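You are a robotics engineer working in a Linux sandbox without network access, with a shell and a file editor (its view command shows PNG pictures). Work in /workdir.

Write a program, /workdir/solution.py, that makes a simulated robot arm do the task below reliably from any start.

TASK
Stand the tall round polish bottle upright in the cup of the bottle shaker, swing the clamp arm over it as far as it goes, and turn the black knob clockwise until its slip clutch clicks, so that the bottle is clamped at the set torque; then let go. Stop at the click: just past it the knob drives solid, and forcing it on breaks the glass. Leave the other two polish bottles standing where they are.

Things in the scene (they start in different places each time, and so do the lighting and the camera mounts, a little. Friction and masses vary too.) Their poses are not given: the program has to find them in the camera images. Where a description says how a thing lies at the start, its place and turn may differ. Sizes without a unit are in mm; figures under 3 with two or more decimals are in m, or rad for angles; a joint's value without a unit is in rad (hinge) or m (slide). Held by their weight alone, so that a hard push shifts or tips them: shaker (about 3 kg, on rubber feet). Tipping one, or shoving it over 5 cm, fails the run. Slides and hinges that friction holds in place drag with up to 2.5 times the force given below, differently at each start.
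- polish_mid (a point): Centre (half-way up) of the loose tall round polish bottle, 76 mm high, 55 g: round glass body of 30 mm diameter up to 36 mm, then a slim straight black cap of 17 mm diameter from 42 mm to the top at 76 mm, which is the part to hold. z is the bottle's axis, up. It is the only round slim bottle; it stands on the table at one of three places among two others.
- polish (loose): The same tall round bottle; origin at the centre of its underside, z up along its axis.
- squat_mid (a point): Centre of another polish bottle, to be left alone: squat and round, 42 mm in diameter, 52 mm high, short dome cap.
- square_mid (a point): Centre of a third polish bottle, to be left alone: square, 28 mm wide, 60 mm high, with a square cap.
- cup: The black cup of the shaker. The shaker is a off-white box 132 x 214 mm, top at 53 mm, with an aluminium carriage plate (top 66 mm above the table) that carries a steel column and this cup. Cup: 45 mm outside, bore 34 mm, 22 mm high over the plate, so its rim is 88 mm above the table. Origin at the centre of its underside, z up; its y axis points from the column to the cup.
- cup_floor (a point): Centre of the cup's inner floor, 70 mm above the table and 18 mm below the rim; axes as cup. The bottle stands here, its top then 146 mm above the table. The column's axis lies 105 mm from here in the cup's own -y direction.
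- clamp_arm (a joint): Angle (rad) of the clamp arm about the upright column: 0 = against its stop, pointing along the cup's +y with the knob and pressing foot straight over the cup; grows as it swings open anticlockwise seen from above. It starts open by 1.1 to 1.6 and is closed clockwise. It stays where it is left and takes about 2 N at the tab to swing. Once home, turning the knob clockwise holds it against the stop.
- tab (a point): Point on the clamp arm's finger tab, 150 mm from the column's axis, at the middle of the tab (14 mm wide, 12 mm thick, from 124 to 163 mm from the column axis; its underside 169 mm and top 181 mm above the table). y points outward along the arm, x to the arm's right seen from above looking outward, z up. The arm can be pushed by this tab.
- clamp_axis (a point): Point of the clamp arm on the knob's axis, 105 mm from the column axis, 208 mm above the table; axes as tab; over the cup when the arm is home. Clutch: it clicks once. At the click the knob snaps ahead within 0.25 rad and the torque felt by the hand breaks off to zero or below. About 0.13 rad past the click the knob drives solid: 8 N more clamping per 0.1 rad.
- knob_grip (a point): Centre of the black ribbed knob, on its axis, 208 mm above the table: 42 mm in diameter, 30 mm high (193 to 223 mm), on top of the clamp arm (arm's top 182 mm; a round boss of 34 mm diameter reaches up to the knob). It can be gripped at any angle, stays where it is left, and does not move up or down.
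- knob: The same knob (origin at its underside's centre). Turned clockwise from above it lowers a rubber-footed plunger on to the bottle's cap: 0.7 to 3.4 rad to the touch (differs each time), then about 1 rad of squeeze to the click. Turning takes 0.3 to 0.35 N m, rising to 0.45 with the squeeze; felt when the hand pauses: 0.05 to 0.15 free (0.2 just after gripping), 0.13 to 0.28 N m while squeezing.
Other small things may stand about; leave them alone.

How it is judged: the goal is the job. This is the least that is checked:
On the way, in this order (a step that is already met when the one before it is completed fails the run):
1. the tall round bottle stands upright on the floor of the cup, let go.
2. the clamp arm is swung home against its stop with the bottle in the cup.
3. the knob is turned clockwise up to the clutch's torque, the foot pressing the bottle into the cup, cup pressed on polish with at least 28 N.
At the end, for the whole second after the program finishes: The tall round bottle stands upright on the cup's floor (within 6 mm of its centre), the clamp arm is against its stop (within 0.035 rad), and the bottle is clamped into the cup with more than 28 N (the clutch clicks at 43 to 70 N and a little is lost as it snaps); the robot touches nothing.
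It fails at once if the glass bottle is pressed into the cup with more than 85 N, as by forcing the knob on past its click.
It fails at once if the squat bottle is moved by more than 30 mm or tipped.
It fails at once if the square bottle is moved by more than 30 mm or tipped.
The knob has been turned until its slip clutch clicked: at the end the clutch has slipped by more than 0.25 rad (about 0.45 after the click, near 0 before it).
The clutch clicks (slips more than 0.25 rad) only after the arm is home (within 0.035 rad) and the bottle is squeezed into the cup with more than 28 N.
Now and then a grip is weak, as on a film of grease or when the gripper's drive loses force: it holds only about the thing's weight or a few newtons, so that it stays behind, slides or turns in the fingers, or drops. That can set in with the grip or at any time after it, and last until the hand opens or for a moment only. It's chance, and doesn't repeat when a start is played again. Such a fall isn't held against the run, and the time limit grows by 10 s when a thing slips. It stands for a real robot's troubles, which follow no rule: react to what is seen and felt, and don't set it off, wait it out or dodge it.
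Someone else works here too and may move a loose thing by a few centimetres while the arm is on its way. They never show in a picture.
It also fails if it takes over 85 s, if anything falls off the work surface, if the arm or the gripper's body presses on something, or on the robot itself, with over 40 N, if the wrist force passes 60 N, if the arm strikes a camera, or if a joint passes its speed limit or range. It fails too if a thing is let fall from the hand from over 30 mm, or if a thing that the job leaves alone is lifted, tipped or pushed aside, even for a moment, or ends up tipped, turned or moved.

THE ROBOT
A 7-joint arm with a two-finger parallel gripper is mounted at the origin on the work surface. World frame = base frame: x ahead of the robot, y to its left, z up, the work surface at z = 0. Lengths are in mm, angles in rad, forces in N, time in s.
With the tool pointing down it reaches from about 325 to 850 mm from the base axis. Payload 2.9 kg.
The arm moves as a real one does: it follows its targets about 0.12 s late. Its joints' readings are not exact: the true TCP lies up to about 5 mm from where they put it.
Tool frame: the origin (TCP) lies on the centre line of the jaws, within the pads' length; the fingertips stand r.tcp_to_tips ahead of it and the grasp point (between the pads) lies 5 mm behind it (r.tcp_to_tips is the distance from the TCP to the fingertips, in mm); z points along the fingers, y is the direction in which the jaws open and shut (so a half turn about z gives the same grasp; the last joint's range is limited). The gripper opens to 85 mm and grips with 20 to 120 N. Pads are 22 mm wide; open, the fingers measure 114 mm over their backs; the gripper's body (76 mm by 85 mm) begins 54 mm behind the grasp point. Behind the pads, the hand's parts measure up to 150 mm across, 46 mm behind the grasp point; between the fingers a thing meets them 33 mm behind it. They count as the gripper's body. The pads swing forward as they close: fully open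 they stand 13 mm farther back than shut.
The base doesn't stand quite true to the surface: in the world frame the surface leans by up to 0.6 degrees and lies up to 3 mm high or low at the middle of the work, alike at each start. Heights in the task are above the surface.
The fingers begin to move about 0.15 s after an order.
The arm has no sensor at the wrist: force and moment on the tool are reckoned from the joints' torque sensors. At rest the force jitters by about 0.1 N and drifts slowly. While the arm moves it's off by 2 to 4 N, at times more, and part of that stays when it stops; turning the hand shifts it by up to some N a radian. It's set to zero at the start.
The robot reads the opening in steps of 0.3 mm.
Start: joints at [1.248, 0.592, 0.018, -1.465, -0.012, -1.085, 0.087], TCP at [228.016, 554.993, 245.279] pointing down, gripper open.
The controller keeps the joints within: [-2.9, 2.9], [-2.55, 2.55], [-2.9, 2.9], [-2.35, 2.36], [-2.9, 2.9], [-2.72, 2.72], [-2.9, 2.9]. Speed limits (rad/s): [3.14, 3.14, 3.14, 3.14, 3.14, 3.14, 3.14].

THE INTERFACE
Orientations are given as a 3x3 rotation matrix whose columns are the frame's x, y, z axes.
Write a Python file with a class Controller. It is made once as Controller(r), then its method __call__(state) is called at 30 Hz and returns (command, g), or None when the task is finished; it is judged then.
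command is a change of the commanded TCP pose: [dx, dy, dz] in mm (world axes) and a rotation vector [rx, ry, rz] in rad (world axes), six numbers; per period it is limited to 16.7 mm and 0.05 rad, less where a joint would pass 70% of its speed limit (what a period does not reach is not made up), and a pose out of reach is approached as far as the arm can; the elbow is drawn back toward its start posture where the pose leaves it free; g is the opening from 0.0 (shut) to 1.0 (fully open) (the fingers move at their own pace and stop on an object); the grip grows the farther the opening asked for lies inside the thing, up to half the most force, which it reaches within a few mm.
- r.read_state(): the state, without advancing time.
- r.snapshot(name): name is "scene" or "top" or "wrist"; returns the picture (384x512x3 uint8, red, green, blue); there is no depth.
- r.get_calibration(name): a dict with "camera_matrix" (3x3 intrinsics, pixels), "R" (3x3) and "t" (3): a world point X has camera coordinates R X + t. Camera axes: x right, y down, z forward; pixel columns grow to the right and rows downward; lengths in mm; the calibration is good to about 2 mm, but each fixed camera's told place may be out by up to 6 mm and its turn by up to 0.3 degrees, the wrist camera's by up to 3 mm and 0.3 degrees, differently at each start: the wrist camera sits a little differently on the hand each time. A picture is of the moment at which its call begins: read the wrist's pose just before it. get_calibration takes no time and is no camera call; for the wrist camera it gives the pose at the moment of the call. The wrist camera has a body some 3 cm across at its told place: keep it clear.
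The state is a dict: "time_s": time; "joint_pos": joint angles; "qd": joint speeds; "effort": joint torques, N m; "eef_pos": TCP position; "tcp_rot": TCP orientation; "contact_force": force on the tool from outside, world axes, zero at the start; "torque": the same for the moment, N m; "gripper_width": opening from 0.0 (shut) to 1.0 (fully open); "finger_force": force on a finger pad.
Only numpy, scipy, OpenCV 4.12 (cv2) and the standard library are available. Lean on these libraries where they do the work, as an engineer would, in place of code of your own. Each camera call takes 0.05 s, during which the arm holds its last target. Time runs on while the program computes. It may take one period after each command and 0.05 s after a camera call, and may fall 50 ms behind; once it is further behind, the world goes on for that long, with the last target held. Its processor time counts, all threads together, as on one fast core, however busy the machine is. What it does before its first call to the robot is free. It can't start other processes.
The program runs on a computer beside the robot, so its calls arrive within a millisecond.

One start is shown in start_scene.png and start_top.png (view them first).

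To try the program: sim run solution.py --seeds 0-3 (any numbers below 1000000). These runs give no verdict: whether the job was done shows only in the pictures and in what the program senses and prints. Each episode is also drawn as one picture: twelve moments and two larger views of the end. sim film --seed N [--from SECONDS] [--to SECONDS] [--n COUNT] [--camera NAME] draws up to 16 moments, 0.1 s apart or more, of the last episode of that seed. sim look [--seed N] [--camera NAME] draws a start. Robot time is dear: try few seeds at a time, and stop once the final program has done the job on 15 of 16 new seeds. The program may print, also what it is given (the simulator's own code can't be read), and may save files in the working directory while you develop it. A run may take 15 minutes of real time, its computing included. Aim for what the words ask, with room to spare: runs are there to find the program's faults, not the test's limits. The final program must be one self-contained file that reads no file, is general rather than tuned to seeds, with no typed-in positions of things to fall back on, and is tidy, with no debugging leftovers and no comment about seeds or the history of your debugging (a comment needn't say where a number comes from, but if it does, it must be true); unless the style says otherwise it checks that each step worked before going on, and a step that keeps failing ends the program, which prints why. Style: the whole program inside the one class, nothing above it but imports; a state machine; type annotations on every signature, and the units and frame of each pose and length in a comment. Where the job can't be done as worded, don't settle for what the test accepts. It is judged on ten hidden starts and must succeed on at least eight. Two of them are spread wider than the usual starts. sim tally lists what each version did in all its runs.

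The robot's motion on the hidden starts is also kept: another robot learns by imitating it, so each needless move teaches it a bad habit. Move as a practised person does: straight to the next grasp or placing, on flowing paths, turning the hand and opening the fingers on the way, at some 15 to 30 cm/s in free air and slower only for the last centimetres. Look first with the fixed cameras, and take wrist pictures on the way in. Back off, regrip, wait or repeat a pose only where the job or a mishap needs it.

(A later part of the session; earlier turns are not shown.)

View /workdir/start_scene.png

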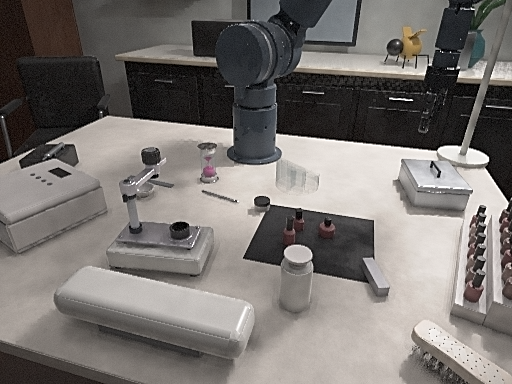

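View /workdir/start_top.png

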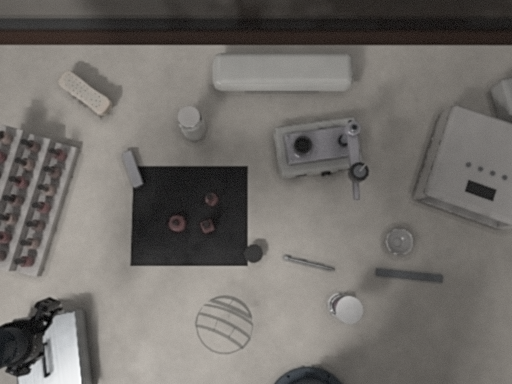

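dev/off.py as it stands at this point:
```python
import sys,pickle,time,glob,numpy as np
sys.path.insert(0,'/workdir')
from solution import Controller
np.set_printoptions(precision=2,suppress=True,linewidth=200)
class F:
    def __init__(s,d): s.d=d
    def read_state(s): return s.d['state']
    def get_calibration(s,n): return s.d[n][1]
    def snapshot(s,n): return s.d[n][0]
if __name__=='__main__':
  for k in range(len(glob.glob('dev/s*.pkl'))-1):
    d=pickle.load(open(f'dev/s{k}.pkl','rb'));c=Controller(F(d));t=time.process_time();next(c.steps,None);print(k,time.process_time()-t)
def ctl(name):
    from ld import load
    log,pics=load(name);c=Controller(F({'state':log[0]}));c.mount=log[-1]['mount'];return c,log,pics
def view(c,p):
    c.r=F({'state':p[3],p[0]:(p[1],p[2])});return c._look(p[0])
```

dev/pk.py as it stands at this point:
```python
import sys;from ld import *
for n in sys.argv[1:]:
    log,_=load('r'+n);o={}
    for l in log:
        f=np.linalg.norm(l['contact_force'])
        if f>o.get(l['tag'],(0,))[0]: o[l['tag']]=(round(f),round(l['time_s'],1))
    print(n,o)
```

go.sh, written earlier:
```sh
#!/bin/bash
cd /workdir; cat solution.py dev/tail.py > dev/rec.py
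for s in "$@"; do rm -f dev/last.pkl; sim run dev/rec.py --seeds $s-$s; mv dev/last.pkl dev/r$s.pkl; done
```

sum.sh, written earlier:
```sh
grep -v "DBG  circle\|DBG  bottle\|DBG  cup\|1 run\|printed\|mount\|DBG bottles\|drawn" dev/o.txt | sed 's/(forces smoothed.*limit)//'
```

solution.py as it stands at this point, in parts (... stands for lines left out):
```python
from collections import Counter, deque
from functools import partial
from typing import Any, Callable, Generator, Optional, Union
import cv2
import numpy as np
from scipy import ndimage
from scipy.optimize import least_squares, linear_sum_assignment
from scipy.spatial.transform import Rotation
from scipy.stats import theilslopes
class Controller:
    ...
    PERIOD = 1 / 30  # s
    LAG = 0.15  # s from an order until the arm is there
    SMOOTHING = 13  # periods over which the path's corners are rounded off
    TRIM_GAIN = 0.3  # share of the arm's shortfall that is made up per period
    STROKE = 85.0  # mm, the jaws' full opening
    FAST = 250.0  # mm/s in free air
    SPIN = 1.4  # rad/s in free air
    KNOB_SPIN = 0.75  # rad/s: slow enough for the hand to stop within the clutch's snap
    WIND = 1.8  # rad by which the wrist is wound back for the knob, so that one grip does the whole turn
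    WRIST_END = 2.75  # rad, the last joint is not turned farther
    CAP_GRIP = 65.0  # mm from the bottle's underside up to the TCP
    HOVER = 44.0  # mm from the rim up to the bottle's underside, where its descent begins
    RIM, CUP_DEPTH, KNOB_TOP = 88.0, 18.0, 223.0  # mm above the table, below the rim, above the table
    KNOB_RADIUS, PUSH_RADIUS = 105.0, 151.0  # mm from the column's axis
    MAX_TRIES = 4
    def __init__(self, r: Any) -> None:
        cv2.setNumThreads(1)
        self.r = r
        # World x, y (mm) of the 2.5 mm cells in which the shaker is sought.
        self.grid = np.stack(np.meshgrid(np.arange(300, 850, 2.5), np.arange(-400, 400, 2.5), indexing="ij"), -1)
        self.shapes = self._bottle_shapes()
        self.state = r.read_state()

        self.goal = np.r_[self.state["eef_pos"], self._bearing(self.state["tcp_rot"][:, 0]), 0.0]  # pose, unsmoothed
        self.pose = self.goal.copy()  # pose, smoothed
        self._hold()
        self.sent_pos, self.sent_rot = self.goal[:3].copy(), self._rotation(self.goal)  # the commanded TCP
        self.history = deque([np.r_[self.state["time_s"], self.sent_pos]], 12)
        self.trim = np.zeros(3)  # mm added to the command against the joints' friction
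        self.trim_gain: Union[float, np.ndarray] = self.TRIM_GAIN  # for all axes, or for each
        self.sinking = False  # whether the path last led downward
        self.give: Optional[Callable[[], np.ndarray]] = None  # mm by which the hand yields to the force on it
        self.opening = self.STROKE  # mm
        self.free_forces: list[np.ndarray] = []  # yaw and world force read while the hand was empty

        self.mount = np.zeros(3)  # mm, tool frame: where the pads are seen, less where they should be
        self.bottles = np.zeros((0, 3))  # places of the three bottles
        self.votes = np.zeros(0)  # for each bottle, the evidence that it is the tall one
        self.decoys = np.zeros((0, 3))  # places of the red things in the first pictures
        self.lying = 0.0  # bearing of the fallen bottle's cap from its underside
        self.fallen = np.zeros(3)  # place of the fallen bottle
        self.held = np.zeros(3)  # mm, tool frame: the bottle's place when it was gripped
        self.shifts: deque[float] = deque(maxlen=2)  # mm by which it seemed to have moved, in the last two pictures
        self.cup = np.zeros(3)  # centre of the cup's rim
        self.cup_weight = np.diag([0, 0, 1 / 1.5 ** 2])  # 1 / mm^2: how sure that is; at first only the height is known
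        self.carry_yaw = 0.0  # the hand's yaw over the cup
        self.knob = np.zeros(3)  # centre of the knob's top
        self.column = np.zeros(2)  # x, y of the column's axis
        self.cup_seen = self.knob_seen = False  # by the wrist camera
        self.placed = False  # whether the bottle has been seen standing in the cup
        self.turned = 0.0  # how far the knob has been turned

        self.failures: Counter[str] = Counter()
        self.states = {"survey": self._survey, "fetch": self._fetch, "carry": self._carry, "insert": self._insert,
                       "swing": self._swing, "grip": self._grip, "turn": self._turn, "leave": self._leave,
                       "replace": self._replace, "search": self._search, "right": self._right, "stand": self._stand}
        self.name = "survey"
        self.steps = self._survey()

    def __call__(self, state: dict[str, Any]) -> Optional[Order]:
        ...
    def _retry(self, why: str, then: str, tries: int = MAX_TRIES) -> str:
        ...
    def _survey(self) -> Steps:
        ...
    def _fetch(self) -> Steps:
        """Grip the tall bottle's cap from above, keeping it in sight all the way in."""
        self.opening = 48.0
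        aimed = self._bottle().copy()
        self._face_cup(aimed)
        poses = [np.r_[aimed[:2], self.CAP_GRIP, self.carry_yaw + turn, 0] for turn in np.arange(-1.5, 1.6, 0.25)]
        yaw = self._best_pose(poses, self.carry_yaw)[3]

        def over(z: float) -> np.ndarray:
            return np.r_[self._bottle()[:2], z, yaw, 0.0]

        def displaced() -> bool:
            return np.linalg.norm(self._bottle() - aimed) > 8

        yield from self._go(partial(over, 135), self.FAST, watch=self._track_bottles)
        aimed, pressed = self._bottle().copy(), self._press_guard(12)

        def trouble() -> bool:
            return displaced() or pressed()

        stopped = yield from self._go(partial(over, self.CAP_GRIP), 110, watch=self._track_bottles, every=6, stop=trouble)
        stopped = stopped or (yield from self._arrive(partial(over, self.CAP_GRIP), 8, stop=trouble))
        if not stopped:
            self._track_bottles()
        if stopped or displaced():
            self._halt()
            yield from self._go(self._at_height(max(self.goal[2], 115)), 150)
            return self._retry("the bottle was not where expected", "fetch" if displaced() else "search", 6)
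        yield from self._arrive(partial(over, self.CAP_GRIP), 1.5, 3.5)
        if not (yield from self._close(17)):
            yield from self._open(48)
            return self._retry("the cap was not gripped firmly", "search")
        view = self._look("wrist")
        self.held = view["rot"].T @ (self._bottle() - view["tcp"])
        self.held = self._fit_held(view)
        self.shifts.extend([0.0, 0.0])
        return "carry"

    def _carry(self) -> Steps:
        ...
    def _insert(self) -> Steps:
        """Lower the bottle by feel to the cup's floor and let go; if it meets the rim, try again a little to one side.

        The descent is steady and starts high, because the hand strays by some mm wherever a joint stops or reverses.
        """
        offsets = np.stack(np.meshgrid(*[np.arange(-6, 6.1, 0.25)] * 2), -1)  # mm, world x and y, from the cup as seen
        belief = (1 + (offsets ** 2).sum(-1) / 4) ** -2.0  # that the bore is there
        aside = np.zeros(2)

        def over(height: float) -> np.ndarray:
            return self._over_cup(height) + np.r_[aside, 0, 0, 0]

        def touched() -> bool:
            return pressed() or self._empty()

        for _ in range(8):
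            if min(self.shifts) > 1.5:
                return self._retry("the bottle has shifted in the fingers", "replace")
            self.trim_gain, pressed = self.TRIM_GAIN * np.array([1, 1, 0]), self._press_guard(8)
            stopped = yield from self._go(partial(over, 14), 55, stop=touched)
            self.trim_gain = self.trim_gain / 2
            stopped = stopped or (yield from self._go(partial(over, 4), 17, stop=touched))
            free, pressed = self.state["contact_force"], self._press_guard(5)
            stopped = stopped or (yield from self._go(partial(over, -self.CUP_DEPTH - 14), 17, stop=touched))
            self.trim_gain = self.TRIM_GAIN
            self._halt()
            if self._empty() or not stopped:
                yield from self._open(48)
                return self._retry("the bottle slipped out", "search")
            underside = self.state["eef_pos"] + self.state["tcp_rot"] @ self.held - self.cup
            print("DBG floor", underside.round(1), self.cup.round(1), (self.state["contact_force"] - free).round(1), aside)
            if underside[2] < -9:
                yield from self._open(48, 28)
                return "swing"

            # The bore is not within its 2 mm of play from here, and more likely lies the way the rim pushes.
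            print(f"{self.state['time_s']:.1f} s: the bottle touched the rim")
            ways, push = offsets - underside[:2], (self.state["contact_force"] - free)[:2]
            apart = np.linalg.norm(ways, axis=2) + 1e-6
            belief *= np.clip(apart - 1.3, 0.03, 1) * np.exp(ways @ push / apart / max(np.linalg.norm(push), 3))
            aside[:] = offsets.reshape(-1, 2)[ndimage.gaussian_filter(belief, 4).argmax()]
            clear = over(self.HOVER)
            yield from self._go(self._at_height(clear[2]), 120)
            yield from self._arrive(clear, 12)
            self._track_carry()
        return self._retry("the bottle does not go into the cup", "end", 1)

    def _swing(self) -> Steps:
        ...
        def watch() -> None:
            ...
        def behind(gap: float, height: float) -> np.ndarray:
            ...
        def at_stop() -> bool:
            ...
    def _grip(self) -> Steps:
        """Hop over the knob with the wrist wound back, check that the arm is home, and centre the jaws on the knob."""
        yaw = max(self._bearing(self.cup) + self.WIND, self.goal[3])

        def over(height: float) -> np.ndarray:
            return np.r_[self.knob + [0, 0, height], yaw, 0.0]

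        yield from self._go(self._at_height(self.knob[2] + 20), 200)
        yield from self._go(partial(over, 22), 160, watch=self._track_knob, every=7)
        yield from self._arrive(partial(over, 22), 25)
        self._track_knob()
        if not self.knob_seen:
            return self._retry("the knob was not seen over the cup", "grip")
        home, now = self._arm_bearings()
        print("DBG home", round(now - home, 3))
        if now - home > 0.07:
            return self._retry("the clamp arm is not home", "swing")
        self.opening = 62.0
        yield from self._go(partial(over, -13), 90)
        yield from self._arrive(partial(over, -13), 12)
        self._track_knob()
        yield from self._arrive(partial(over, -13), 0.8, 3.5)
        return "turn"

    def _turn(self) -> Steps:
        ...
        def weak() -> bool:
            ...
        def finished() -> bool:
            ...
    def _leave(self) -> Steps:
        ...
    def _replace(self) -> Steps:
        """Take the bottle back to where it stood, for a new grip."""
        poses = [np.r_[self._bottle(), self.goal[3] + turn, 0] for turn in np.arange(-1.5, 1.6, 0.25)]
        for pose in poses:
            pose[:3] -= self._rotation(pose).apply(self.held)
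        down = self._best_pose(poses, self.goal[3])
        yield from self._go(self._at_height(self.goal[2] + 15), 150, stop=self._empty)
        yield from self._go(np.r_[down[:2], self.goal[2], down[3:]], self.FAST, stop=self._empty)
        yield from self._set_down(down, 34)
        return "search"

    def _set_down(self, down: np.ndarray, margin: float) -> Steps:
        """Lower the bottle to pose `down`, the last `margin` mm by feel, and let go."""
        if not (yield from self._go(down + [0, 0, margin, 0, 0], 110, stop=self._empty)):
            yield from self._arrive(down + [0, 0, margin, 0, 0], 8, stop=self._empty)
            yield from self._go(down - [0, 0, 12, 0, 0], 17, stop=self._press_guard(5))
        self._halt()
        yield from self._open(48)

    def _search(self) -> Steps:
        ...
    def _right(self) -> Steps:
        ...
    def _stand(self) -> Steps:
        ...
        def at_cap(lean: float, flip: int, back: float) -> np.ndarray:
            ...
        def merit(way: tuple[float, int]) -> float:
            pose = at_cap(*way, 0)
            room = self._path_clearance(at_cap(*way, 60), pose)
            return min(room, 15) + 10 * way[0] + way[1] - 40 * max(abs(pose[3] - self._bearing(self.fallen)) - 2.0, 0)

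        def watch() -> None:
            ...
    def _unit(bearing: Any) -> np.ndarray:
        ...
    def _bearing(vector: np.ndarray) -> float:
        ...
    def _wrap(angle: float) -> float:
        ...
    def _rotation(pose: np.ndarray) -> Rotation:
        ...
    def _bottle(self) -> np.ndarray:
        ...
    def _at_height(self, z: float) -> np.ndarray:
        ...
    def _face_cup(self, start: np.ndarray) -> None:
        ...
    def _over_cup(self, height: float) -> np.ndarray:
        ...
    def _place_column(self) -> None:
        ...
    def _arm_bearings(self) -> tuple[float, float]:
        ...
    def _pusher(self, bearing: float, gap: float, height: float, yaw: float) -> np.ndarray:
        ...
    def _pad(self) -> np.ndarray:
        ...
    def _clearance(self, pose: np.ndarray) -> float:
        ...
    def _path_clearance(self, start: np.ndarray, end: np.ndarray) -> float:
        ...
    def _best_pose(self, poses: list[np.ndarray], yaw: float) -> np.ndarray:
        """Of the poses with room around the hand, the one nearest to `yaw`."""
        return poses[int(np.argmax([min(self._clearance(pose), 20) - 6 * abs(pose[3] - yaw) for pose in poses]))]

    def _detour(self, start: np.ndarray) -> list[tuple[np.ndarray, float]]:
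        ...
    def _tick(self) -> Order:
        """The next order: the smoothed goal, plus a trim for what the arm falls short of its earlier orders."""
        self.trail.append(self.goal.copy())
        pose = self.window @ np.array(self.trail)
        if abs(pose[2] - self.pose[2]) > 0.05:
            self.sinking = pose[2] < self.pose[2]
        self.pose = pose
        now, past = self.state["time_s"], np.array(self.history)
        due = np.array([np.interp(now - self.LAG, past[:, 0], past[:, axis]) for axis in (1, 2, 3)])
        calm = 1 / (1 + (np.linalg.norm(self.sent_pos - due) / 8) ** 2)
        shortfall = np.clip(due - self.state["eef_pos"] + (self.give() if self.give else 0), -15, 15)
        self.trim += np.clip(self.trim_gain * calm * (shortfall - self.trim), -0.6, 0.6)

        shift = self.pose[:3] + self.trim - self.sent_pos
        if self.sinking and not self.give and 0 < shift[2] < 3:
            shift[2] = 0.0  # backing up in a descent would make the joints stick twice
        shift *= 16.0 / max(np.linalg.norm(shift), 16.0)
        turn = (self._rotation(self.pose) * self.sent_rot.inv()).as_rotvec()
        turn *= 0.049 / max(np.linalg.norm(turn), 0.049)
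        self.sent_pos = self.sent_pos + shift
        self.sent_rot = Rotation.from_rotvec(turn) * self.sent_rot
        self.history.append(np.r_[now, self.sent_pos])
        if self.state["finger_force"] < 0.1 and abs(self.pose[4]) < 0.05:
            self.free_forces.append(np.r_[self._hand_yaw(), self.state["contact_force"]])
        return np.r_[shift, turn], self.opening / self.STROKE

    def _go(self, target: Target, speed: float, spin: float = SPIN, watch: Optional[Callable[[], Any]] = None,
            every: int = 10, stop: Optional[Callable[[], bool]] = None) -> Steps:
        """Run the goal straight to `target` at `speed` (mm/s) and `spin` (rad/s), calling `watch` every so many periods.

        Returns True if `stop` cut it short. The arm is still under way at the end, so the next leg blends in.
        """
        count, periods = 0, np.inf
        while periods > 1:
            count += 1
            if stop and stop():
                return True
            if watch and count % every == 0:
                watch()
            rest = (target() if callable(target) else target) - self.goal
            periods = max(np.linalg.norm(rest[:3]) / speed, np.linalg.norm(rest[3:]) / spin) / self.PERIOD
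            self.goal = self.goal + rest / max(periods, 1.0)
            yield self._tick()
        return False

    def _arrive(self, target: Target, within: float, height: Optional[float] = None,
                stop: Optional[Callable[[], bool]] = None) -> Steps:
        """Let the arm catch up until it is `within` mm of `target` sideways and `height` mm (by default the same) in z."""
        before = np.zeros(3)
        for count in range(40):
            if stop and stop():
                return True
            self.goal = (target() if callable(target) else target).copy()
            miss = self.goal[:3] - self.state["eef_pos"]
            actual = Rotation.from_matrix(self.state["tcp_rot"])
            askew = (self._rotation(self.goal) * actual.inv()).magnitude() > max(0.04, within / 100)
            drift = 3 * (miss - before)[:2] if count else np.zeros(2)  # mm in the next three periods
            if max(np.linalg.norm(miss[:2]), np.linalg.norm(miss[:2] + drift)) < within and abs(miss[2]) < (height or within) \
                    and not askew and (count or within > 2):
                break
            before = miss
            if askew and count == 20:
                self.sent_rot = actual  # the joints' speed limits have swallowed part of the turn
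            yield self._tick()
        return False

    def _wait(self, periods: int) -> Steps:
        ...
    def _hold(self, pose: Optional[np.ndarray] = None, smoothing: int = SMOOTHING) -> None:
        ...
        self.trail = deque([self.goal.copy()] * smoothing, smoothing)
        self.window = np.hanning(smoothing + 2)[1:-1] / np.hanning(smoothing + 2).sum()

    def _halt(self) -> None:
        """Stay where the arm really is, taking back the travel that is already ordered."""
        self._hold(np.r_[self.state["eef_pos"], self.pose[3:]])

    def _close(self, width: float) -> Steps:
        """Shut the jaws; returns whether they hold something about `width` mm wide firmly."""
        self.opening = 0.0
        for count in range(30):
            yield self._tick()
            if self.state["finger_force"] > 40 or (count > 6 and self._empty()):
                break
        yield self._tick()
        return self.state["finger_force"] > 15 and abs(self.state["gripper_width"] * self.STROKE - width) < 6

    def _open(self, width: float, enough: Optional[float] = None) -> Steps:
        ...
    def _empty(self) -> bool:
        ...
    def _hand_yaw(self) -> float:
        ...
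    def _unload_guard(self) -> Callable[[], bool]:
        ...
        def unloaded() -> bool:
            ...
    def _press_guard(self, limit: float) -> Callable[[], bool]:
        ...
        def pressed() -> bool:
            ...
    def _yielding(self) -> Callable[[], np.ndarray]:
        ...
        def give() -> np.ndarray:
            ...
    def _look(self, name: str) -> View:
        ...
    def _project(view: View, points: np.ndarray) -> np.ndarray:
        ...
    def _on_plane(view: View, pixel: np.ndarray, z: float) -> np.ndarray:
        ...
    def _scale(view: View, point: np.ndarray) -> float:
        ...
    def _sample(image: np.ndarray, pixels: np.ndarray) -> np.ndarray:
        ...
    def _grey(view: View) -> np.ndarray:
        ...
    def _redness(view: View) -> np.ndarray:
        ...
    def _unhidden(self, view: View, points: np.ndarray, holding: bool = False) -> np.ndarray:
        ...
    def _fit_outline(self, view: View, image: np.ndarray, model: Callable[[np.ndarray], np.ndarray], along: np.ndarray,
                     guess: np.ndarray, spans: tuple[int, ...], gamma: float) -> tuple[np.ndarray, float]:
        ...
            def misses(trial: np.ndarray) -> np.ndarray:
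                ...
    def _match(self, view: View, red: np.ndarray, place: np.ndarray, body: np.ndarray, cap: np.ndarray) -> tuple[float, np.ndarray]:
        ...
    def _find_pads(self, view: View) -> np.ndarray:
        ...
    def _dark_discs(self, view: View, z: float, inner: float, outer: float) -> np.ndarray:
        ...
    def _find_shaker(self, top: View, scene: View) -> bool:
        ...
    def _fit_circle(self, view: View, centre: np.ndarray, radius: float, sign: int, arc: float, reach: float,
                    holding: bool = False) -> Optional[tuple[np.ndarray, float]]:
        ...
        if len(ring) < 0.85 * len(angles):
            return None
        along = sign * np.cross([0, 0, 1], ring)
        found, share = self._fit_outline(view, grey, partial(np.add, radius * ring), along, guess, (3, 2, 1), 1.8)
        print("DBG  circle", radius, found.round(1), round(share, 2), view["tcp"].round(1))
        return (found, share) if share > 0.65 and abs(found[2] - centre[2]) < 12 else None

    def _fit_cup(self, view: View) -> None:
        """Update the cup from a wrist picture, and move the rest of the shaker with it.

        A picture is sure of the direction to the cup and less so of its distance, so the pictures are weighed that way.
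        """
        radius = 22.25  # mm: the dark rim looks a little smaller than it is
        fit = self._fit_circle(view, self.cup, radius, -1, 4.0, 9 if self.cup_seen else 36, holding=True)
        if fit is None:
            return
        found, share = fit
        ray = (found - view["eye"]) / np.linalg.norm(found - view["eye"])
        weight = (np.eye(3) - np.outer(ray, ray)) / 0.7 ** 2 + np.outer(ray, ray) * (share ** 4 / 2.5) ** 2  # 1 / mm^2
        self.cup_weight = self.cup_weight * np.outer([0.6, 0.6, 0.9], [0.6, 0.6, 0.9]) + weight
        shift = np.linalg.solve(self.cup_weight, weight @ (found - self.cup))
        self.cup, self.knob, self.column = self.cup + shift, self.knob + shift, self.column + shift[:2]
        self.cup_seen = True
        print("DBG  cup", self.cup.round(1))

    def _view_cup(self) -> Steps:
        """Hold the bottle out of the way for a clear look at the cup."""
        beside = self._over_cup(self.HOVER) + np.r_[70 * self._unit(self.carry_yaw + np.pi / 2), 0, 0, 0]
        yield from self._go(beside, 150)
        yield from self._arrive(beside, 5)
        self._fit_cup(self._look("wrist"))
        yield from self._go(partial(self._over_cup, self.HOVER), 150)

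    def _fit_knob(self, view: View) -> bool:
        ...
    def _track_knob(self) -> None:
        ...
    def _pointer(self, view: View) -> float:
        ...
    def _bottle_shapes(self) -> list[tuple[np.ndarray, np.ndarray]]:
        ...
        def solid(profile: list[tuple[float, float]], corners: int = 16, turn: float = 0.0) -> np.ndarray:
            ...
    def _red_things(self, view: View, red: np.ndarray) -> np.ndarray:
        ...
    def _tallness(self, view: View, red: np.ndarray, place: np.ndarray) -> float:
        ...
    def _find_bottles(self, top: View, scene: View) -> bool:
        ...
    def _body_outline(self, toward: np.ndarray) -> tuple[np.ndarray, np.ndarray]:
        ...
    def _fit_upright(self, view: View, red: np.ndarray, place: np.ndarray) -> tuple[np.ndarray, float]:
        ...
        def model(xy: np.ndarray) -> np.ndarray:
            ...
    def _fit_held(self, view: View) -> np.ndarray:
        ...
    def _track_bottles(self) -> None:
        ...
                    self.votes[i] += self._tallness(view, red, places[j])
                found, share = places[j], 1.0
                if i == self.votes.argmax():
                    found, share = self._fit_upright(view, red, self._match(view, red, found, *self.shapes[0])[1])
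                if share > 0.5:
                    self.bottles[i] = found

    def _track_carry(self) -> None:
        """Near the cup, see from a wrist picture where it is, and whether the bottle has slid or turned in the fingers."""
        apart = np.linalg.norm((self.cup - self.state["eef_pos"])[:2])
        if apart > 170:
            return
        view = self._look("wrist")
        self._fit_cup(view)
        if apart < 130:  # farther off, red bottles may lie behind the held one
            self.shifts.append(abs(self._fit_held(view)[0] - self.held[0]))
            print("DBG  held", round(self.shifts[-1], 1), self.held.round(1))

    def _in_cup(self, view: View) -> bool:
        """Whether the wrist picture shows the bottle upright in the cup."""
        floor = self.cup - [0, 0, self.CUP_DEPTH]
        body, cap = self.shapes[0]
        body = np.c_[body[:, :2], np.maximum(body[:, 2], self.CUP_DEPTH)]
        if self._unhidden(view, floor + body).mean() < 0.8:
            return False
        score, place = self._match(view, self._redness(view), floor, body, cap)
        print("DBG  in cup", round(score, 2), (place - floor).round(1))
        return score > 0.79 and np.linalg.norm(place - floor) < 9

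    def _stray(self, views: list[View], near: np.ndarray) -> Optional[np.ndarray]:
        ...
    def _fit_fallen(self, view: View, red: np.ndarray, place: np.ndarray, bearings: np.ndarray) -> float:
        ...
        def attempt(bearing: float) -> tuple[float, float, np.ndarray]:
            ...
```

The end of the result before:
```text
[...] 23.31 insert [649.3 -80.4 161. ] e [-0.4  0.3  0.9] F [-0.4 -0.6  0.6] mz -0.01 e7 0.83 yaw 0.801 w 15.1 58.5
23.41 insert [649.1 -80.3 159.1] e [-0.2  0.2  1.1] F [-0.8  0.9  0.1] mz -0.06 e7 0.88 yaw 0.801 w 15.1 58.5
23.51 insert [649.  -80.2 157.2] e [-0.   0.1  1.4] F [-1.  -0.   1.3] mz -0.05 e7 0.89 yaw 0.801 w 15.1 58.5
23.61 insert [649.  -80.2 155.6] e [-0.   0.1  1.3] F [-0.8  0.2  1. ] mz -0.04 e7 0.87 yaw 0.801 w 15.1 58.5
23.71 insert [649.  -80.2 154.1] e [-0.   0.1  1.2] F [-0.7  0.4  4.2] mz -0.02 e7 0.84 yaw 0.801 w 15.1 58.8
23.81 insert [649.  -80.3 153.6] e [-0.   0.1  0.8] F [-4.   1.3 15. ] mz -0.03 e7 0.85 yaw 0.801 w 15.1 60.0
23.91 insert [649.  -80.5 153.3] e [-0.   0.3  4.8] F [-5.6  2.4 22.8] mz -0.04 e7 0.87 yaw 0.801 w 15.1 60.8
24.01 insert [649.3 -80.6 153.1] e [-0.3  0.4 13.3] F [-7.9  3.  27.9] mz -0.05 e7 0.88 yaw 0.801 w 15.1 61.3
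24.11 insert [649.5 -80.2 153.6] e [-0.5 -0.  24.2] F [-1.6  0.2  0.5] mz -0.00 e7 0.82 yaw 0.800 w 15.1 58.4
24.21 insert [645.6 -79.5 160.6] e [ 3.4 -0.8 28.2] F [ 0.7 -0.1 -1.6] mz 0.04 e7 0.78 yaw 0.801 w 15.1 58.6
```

```bash
cd /workdir && cat > dev/h6.py <<'E'
from off import *
import io,contextlib,cv2
c,log,pics=ctl('r11');c.held=np.r_[0,0,65.];o=[]
def show(p,ce,rad,W):
    v=view(c,p);m=c._project(v,ce);K=480/W;im=cv2.getRectSubPix(p[1][:,:,::-1].copy(),(W,W),tuple(m));im=cv2.resize(im,(480,480),interpolation=cv2.INTER_CUBIC)
    for r in rad:
        for q in c._project(v,ce+np.c_[r*c._unit(np.arange(24)*np.pi/12),np.zeros(24)]): cv2.circle(im,tuple(((q-m+W/2)*K).astype(int)),1,(0,255,0),-1)
    o.append(im)
for p in pics:
    t=p[3]['time_s']
    if 21.6<t<22.5: show(p,np.array([648,-81.5,88]),(22.25,17),80)
o=o[:4]
for p in pics:
    t=p[3]['time_s']
    if 62.5<t<64.3 and len(o)<8: show(p,np.array([644.7,-79.8,225]),(13,),140)
cv2.imwrite('dev/m.png',np.vstack([np.hstack(o[:4]),np.hstack((o[4:]+[o[0]*0]*4)[:4])]))
E
python3 dev/h6.py
```

View /workdir/dev/m.png

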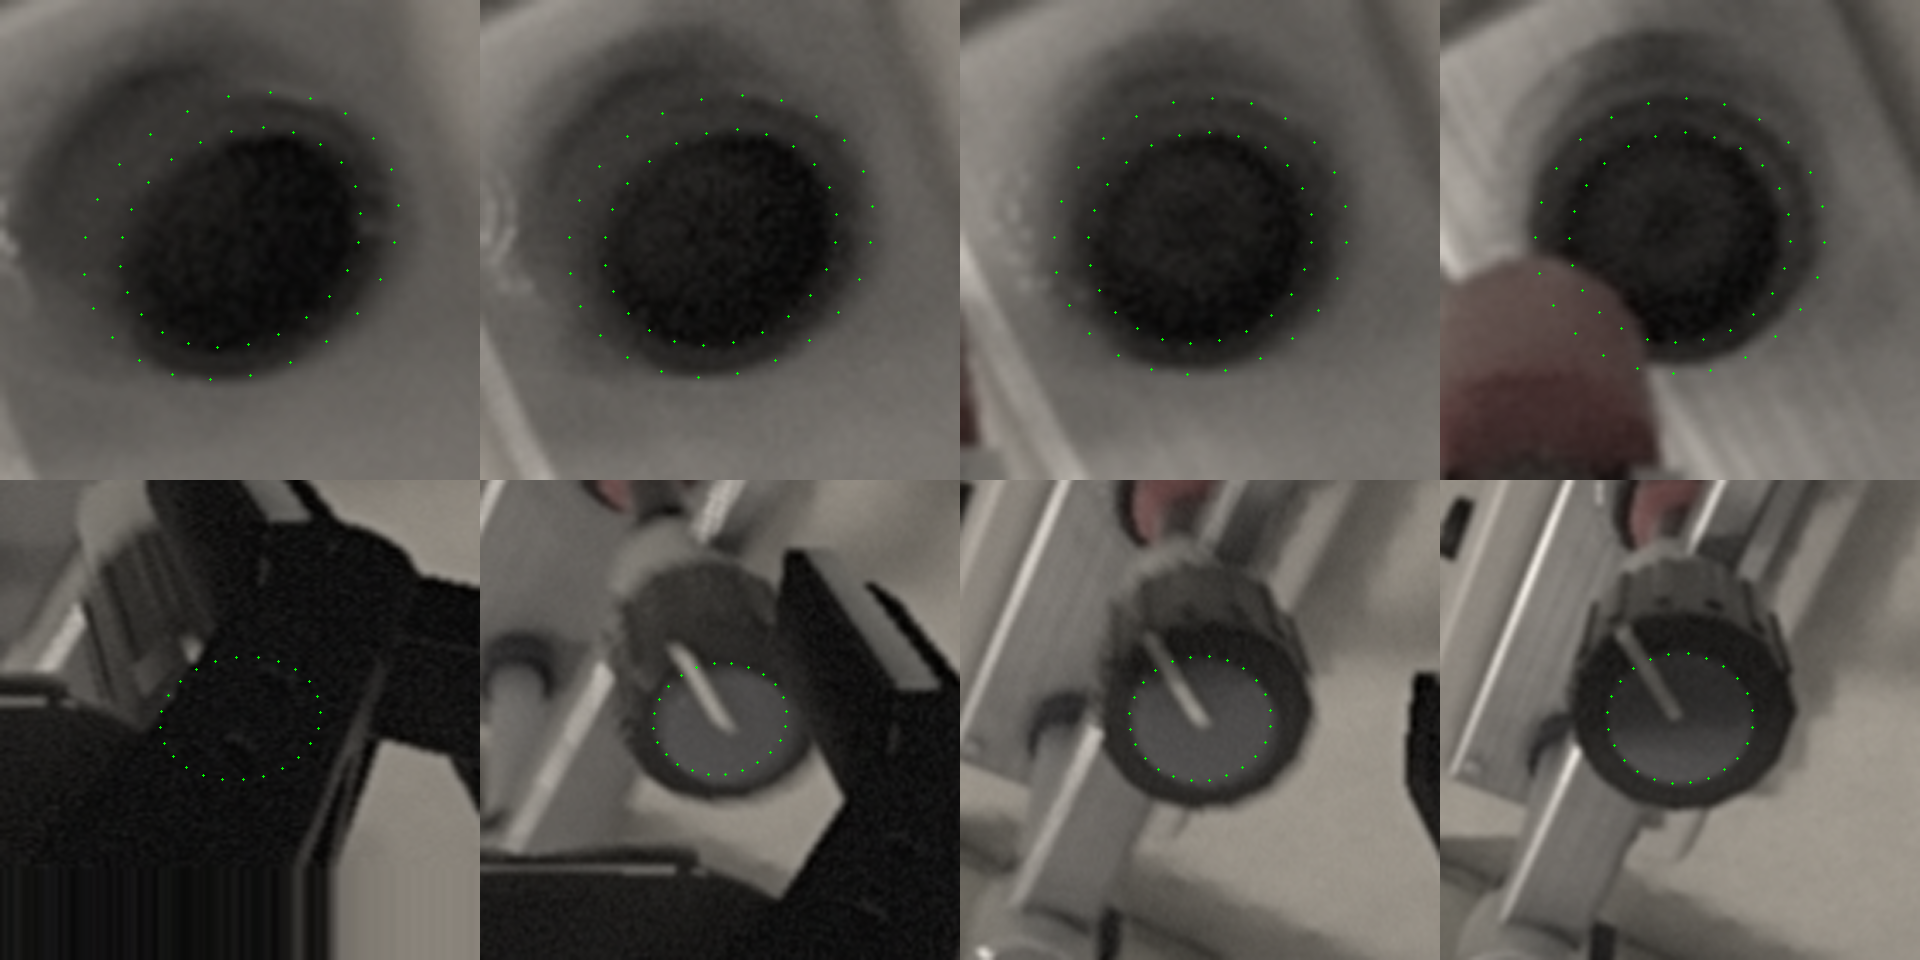

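```bash
cd /workdir && cat > dev/h7.py <<'E'
from off import *
import io,contextlib,cv2
o=[]
for n,cup in (('4',[612.7,98.8,88.4]),('10',[607.3,-63.3,88.2]),('11',[648.3,-81.3,88.4]),('6',[582.9,71,87.7]),('8',[591.2,95.4,88.8]),('9',[555,84.4,88.8]),('5',[608.6,97,88]),('1',[632.7,-19.3,88])):
    c,log,pics=ctl('r'+n);cup=np.array(cup);c.held=np.r_[1,0,64.];k=0
    for p in pics:
        v=view(c,p)
        if p[0]!='wrist' or v['width']>20 or np.linalg.norm(v['tcp'][:2]-cup[:2])>40: continue
        out=[]
        for rad in (17,22.25):
            a=np.arange(64)*np.pi/32;ring=np.c_[c._unit(a),0*a]
            if rad>20: ring=ring[ring[:,:2]@c._unit(c._bearing(v['eye']-cup))<.45]
            ring=ring[c._unhidden(v,cup+rad*ring,True)]
            if len(ring)<4: out.append(None);continue
            f,sh=c._fit_outline(v,c._grey(v),lambda xy:rad*ring+[*xy,cup[2]],-np.cross([0,0,1],ring),cup[:2],(3,2,1),1.8 if rad>20 else 1.)
            out.append(((v['rot'].T@np.r_[f-cup[:2],0])[:2].round(1),round(sh,2),len(ring)))
            if rad==17: F_=np.r_[f,cup[2]];R_=ring
        print(n,round(p[3]['time_s'],1),(v['tcp']-cup).round(),*out)
        if k<2:
            W=70;m=c._project(v,F_);K=350/W;im=cv2.resize((255*(cv2.getRectSubPix(p[1][:,:,::-1].copy(),(W,W),tuple(m))/255)**.7).astype(np.uint8),(350,350),interpolation=cv2.INTER_CUBIC)
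            for q in c._project(v,F_+17*R_[::2]): cv2.circle(im,tuple(((q-m+W/2)*K).astype(int)),1,(0,255,0),-1)
            o.append(im);k+=1
o+=[o[0]*0]*(-len(o)%5);cv2.imwrite('dev/m.png',np.vstack([np.hstack(o[i:i+5]) for i in range(0,len(o),5)]))
E
python3 dev/h7.py
```

View /workdir/dev/m.png

```text
4 6.0 [ -4.  25. 103.] (array([-0.7,  0.8]), 0.65, 48) (array([0.2, 0.3]), 1.0, 26)
4 8.2 [-1. -1. 97.] (array([-0.4,  0.5]), 0.89, 37) (array([-0. ,  0.4]), 0.95, 20)
4 10.9 [-1.  2. 94.] (array([-0.3,  0.7]), 0.83, 36) (array([0.5, 0.4]), 0.95, 20)
4 13.7 [-4. -2. 97.] (array([-0.3,  0.4]), 0.87, 39) (array([0. , 0.4]), 0.95, 20)
4 16.4 [-2. -3. 96.] (array([-0.3,  0.3]), 0.82, 39) (array([0.3, 0.4]), 1.0, 21)
10 10.1 [-24.  20. 105.] (array([ 0.2, -0. ]), 0.7, 57) (array([0.2, 0.2]), 1.0, 30)
10 20.4 [-22.  22. 105.] (array([0.2, 0.1]), 0.68, 56) (array([0.2, 0.1]), 1.0, 30)
10 22.4 [  3.   0. 102.] (array([ 0.7, -0.4]), 0.6, 35) (array([0.5, 0.1]), 0.84, 19)
11 22.4 [-19.  14. 109.] (array([ 0.1, -1.9]), 0.94, 52) (array([ 0.8, -1.2]), 0.81, 27)
11 24.4 [ -0.   1. 101.] (array([ 0.3, -2.6]), 0.92, 36) (array([ 0.3, -2.3]), 0.8, 20)
11 27.0 [  0.   0. 100.] (array([ 0.2, -2.8]), 0.89, 36) (array([-0.1, -2.3]), 0.9, 20)
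11 37.8 [-18.  17. 105.] (array([-0.1, -2. ]), 0.84, 50) (array([ 0.4, -1.6]), 0.92, 26)
11 47.9 [-19.  18. 105.] (array([ 0.1, -2. ]), 0.85, 52) (array([ 0.5, -1.4]), 0.93, 27)
11 49.8 [-2. -1. 97.] (array([ 0.3, -2.6]), 0.89, 37) (array([-0.7, -2.2]), 0.81, 21)
11 52.3 [  1.  -2. 102.] (array([ 0.2, -2.8]), 0.84, 37) (array([ 0.6, -2.5]), 0.81, 21)
11 54.8 [-1. -4. 99.] (array([ 0.4, -2.9]), 0.78, 40) (array([ 0.1, -2.6]), 0.76, 21)
6 5.6 [-14.  25. 110.] (array([-0.2,  0. ]), 0.63, 51) (array([0.1, 0.1]), 1.0, 27)
8 6.3 [-22.  21. 104.] (array([-0.1, -0.2]), 0.94, 52) (array([0.4, 0. ]), 1.0, 28)
9 5.7 [ -7.  21. 102.] (array([0.4, 0.1]), 0.54, 46) (array([0.3, 0.1]), 0.96, 23)
5 5.4 [-19.  17.  98.] (array([0.6, 0. ]), 0.88, 48) (array([ 0.5, -0.1]), 1.0, 26)
1 6.1 [-10.  24.  98.] (array([-0.5, -0.4]), 0.46, 48) (array([0.2, 0.3]), 1.0, 26)
```

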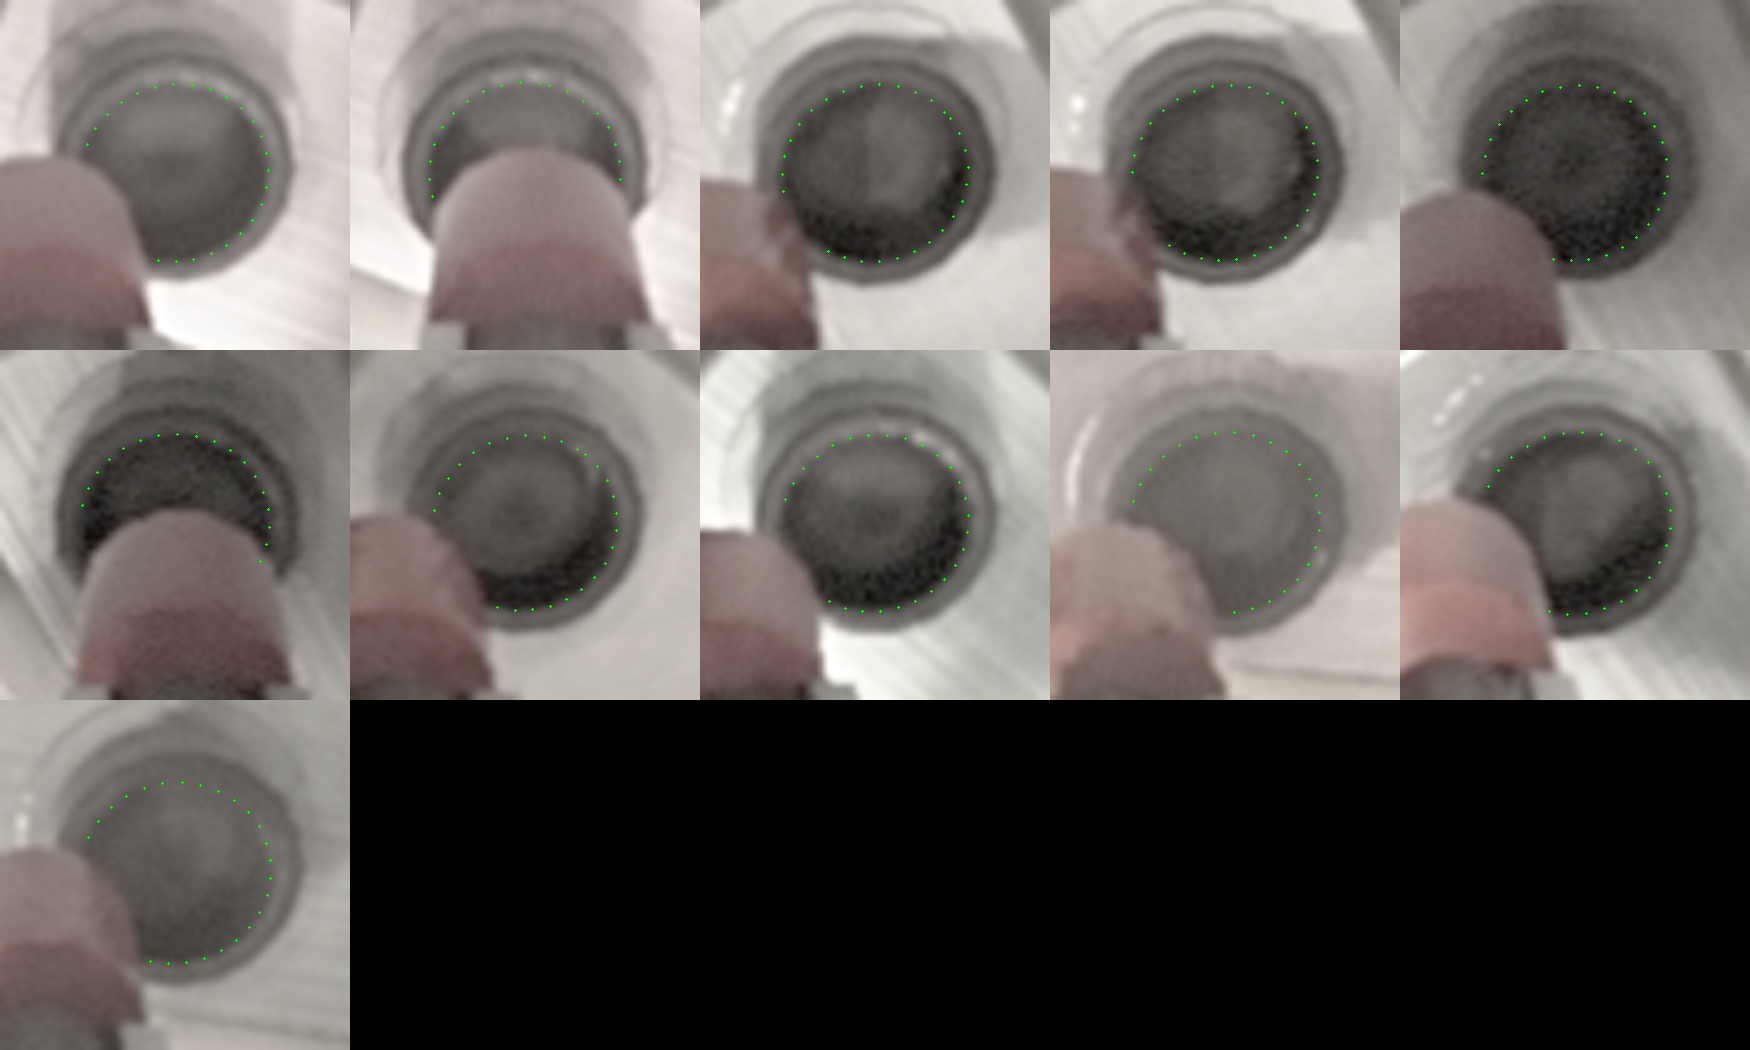

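```bash
cd /workdir && python3 - <<'E'
s=open('solution.py').read()
def rep(a,b):
    global s
    assert s.count(a)==1,(s.count(a),a);s=s.replace(a,b)
def cut(a,b,new):
    global s
    i=s.index(a);j=s.index(b,i);s=s[:i]+new+s[j:]
cut('    def _track_carry(','    def _in_cup(','''    def _track_carry(self) -> None:
        """Near the cup, see from a wrist picture where it is, and whether the bottle has slid or turned in the fingers."""
        apart = np.linalg.norm((self.cup - self.state["eef_pos"])[:2])
        if apart > 170:
            return
        view = self._look("wrist")
        if not self._fit_cup(view) and self.cup_seen:
            self._fit_mouth(view)
        if apart < 130:  # farther off, red bottles may lie behind the held one
            place = self._fit_held(view)
            self.shifts.append(place[0] - self.grasped)
            print("DBG  held", round(self.shifts[-1], 1), self.held.round(1))
            if apart > 35 and np.ptp(self.shifts) < 0.6:  # against the dark cup the outline is less true
                self.held = place

''')
rep('''        self.held = view["rot"].T @ (self._bottle() - view["tcp"])
        self.held = self._fit_held(view)
''','''        self.held = view["rot"].T @ (self._bottle() - view["tcp"])
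        self.held = self._fit_held(view)
        self.grasped = self.held[0]
''')
rep('''the bottle's place when it was gripped
        self.shifts: deque[float] = deque(maxlen=2)  # mm by which it seemed to have moved, in the last two pictures''','''the bottle's place in the hand
        self.grasped = 0.0  # mm: the x of that just after gripping
        self.shifts: deque[float] = deque(maxlen=2)  # mm by which that x had changed in the last two pictures''')
rep('''            if min(self.shifts) > 1.5:
                return self._retry("the bottle has shifted in the fingers", "replace")
''','''            if max(self.shifts) < -3 or min(self.shifts) > 6:  # sliding down by 3 mm looks like -1 mm
                return self._retry("the bottle has shifted in the fingers", "replace")
''')
rep('partial(over, 14), 55, stop=touched)','partial(over, 14), 55, watch=self._track_carry, every=7, stop=touched)')
rep('''            yield from self._arrive(clear, 12)
            self._track_carry()
''','''            yield from self._arrive(clear, 12)
''')
rep('def _fit_cup(self, view: View) -> None:','def _fit_cup(self, view: View) -> bool:')
rep('''        if fit is None:
            return
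        found, share = fit''','''        if fit is None:
            return False
        found, share = fit''')
rep('''        radius = 22.25  # mm: the dark rim looks a little smaller than it is
        fit = self._fit_circle(view, self.cup, radius, -1,''','''        fit = self._fit_circle(view, self.cup, self.RIM_RADIUS, -1,''')
rep('''    RIM, CUP''','''    RIM_RADIUS = 22.25  # mm: the dark rim looks a little smaller than it is
    RIM, CUP''')
cut('''        shift = np.linalg.solve(self.cup_weight''','    def _view_cup(','''        self._move_shaker(np.linalg.solve(self.cup_weight, weight @ (found - self.cup)))
        self.cup_seen = True
        return True

    def _fit_mouth(self, view: View) -> None:
        """Update the half-hidden cup's x and y from its bore and rim. Pictures from farther off are smeared by the motion."""
        ring = np.c_[self._unit(np.arange(64) * np.pi / 32), np.zeros(64)]
        outer = ring[ring[:, :2] @ self._unit(self._bearing(view["eye"] - self.cup)) < 0.45]  # not against the cup's own wall
        points, ways = np.vstack([17 * ring, self.RIM_RADIUS * outer]), np.vstack([ring, outer])
        seen = self._unhidden(view, self.cup + points, holding=True)
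        if seen.mean() < 0.35:
            return

        def model(xy: np.ndarray) -> np.ndarray:
            return points[seen] + [*xy, self.cup[2]]
        found, share = self._fit_outline(view, self._grey(view), model, np.cross(ways[seen], [0, 0, 1]), self.cup[:2], (4, 2, 1), 1.5)
        print("DBG  mouth", (found - self.cup[:2]).round(1), round(share, 2), round(seen.mean(), 2), (view["tcp"] - self.cup).round())
        if share > 0.55:
            self._move_shaker(np.r_[found - self.cup[:2], 0])

    def _move_shaker(self, shift: np.ndarray) -> None:
        self.cup, self.knob, self.column = self.cup + shift, self.knob + shift, self.column + shift[:2]

''')
# halt / due / rotation trim
cut('        now, past = self.state["time_s"]','        calm =','        due = self._sent(self.LAG)\n')
rep('''        turn = (self._rotation(self.pose) * self.sent_rot.inv()).as_rotvec()
''','''        if still and not self.give:  # take up what the joints' speed limits have swallowed of earlier turns
            askew = self.sent_rot * Rotation.from_matrix(self.state["tcp_rot"]).inv()
            self.sent_rot = askew ** (-0.1 * max(1 - 0.012 / max(askew.magnitude(), 1e-9), 0)) * self.sent_rot
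        turn = (self._rotation(self.pose) * self.sent_rot.inv()).as_rotvec()
''')
rep('''        self.pose = pose
''','''        still = abs(pose - self.pose)[3:].max() < 1e-3
        self.pose = pose
''')
rep('np.r_[now, self.sent_pos])\n        if','np.r_[self.state["time_s"], self.sent_pos])\n        if')
rep('''    def _go(self''','''    def _sent(self, age: float) -> np.ndarray:
        """The TCP position that was commanded `age` s ago."""
        past = np.array(self.history)
        return np.array([np.interp(self.state["time_s"] - age, past[:, 0], past[:, axis]) for axis in (1, 2, 3)])

    def _go(self''')
rep('''            if askew and count == 20:
                self.sent_rot = actual  # the joints' speed limits have swallowed part of the turn
''','')
cut('        """Stay where the arm really is','    def _close','''        """Stay where the arm was a moment ago, taking back the travel that is already ordered."""
        self._hold(np.r_[self._sent(self.LAG + self.PERIOD) - self.trim, self.pose[3:]])

''')
rep('''        self.opening = 0.0
        for count in range(30):
            yield self._tick()
            if self.state["finger_force"] > 40 or (count > 6 and self._empty()):
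                break
        yield self._tick()
''','''        gain, self.opening = self.trim_gain, 0.0
        self.trim_gain = gain if self.give else 0.0  # trimming would jog the hand
        for count in range(30):
            yield self._tick()
            if self.state["finger_force"] > 40 or (count > 6 and self._empty()):
                break
        yield self._tick()
        self.trim_gain = gain
''')
rep('yield from self._set_down(down, 34)','yield from self._set_down(down, np.clip(8 - 3.3 * min(self.shifts), 8, 36))')
rep('''            yield from self._go(down - [0, 0, 12, 0, 0], 17, stop=self._press_guard(5))
''','''            self.trim_gain = 0.0
            yield from self._go(down - [0, 0, 15, 0, 0], 9, stop=self._press_guard(4))
            self.trim_gain = self.TRIM_GAIN
''')
rep('''        """Of the poses with room around the hand, the one nearest to `yaw`."""
        return poses[int(np.argmax([min(self._clearance(pose), 20) - 6 * abs(pose[3] - yaw) for pose in poses]))]
''','''        """Of the poses with room around the hand and a well-bent wrist, the one nearest to `yaw`."""
        merits = [min(self._clearance(pose), 20) - 6 * abs(pose[3] - yaw) - 40 * self._stretch(pose) for pose in poses]
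        return poses[int(np.argmax(merits))]

    def _stretch(self, pose: np.ndarray) -> float:
        """How far (0 to 1) the tool points away from the base. That straightens the wrist, whose joints must then race."""
        return max(float(self._rotation(pose).apply([0, 0, 1])[:2] @ self._unit(self._bearing(pose))), 0.0)
''')
rep('''            return min(room, 15) + 10 * way[0] + way[1] - 40 * max(abs(pose[3] - self._bearing(self.fallen)) - 2.0, 0)
''','''            wound = max(abs(pose[3] - self._bearing(self.fallen)) - 2.0, 0)
            return min(room, 15) + 10 * way[0] + way[1] - 40 * wound - 20 * self._stretch(pose)
''')
rep('''        yield from self._arrive(partial(over, 22), 25)
        self._track_knob()
''','''        yield from self._arrive(partial(over, 22), 25)
        self._track_knob()
        if not self.knob_seen:
            yield from self._arrive(partial(over, 22), 4)
            self._track_knob()
''')
open('solution.py','w').write(s)
E
python3 -c "import scipy;print(scipy.__version__)"; echo > dev/faults; dev/go.sh 11 4 12 13 > dev/o.txt; sh dev/sum.sh; python3 dev/pk.py 11 4 12 13
```

```text
1.16.1
seed 11: ran (21.52 s, 0.07 s of it while the program computed)
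  peaks : {'wrist_N': 14.6, 'joint_speed': 0.28}
    DBG shaker [637.5 -77.5  88. ] [ 525. -115.  223.] 1.976259 (1.2924863398133954, 2.492607422569682)
    DBG  held -0.2 [ 1.3  0.  64.4]
    DBG  held -0.2 [ 1.1  0.  64.4]
    DBG  held -0.2 [ 1.1  0.  64.4]
    DBG  mouth [-0.9  1.3] 0.78 0.74 [-22.  17. 106.]
    DBG  held -0.1 [ 1.2  0.  64.4]
    DBG  mouth [-1.2  1.3] 0.79 0.55 [ 1. -4. 99.]
    DBG  held -1.3 [ 1.2  0.  64.4]
    DBG floor [ -0.   -0.9 -15.3] [646.2 -78.7  88.3] [-1.5  2.3  8.2] [0. 0.]
    DBG  in cup 0.91 [-0.2 -2.2  0. ]
    DBG stop True 1.91 2.3 1.27 1.21
    DBG home 0.006
    DBG turned 1.73 True snap 0.194 ahead 0.196 q7 -0.28
    done: the clutch clicked after 1.7 rad
seed 4: ran (23.37 s, 0.07 s of it while the program computed)
  peaks : {'wrist_N': 15.36, 'joint_speed': 0.45}
    DBG shaker [605.   97.5  88. ] [482.5  37.5 223. ] 1.7646136 (1.3192597989336843, 2.7332349971578953)
    DBG  held -0.1 [ 1.3 -0.  61.2]
    DBG  held -0.1 [ 1.2 -0.  61.2]
    DBG  mouth [-0.3 -0.4] 0.73 0.71 [ -4.  25. 102.]
    DBG  held -0.1 [ 1.2 -0.  61.2]
    DBG  mouth [0.3 0.1] 0.88 0.54 [ -0.  -2. 100.]
    DBG  held -1.0 [ 1.2 -0.  61.2]
    DBG floor [  0.3   0.  -18.9] [612.6  98.3  88.2] [-2.   2.2  6.9] [0. 0.]
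    DBG  in cup 0.9 [-0.8 -0.5  0. ]
    DBG stop True 1.65 0.7 1.3 1.44
    DBG home 0.005
    DBG turned 3.21 True snap 0.195 ahead 0.187 q7 1.13
    done: the clutch clicked after 3.2 rad
seed 12: ran (24.58 s, 0.15 s of it while the program computed)
  peaks : {'wrist_N': 23.2, 'joint_speed': 0.47}
    DBG shaker [587.5   0.   88. ] [472.5 -55.  223. ] 1.73418 (1.364588868799835, 2.6692148826767657)
    DBG  held -0.2 [ 1.4 -0.  61.2]
    DBG  held -0.1 [ 1.2 -0.  61.2]
    DBG  mouth [ 1.1 -1.3] 0.79 0.67 [ -2.  23. 102.]
    DBG  held -0.1 [ 1.2 -0.  61.2]
    DBG  mouth [0.1 0.9] 0.49 0.59 [ -4.  -3. 101.]
    DBG  held -1.1 [ 1.2 -0.  61.2]
    DBG floor [  0.1  -0.  -17.6] [591.3  -4.3  86.8] [-0.3  1.7 12.6] [0. 0.]
    DBG  in cup 0.92 [-0.8 -0.5 -0. ]
    DBG stop True 1.06 2.7 1.36 1.3
    DBG home 0.01
    DBG turned 3.77 True snap 0.215 ahead 0.196 q7 1.64
    done: the clutch clicked after 3.8 rad
seed 13: ran (20.17 s, 0.11 s of it while the program computed)
  peaks : {'wrist_N': 9.26, 'joint_speed': 0.4}; upsets: ['polish was moved 32 mm at 1.4 s']
    DBG shaker [670. -75.  88.] [ 567.5 -125.   223. ] 1.3551351 (1.4505499985473542, 2.5987306580854583)
    DBG  held -0.5 [ 1.1 -0.  62.5]
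    DBG  held -0.6 [ 0.6  0.  62.5]
    DBG  mouth [ 0.6 -0. ] 0.73 0.68 [ -9.  21. 105.]
    DBG  held -0.4 [ 0.5  0.  62.5]
    DBG  mouth [0.1 0.4] 0.62 0.57 [-3. -1. 96.]
    DBG  held -1.1 [ 0.5  0.  62.5]
    DBG floor [ -0.1  -0.1 -10.3] [669.8 -77.7  88.8] [-0.3  0.3  5.8] [0. 0.]
    DBG  in cup 0.89 [-2.1 -0.4  0. ]
    DBG stop True 1.06 4.6 1.41 1.17
    DBG home 0.028
    DBG turned 1.63 True snap 0.163 ahead 0.150 q7 -0.31
    done: the clutch clicked after 1.6 rad
11 {'fetch': (4, 1.9), 'carry': (8, 4.1), 'insert': (15, 8.7), 'swing': (9, 13.5), 'grip': (9, 13.6), 'turn': (15, 17.5), 'leave': (3, 19.5), 'end': (0, 20.2)}
4 {'fetch': (6, 2.3), 'carry': (10, 3.9), 'insert': (17, 8.6), 'swing': (9, 13.8), 'grip': (9, 13.8), 'turn': (14, 17.0), 'leave': (6, 22.0), 'end': (6, 22.0)}
12 {'fetch': (6, 0.6), 'carry': (9, 3.8), 'insert': (17, 8.8), 'swing': (11, 13.7), 'grip': (11, 13.8), 'turn': (24, 17.6), 'leave': (3, 22.9), 'end': (1, 23.2)}
13 {'fetch': (5, 1.6), 'carry': (10, 3.8), 'insert': (8, 8.4), 'swing': (7, 12.9), 'grip': (7, 12.9), 'turn': (11, 16.0), 'leave': (4, 18.7), 'end': (4, 18.8)}
```

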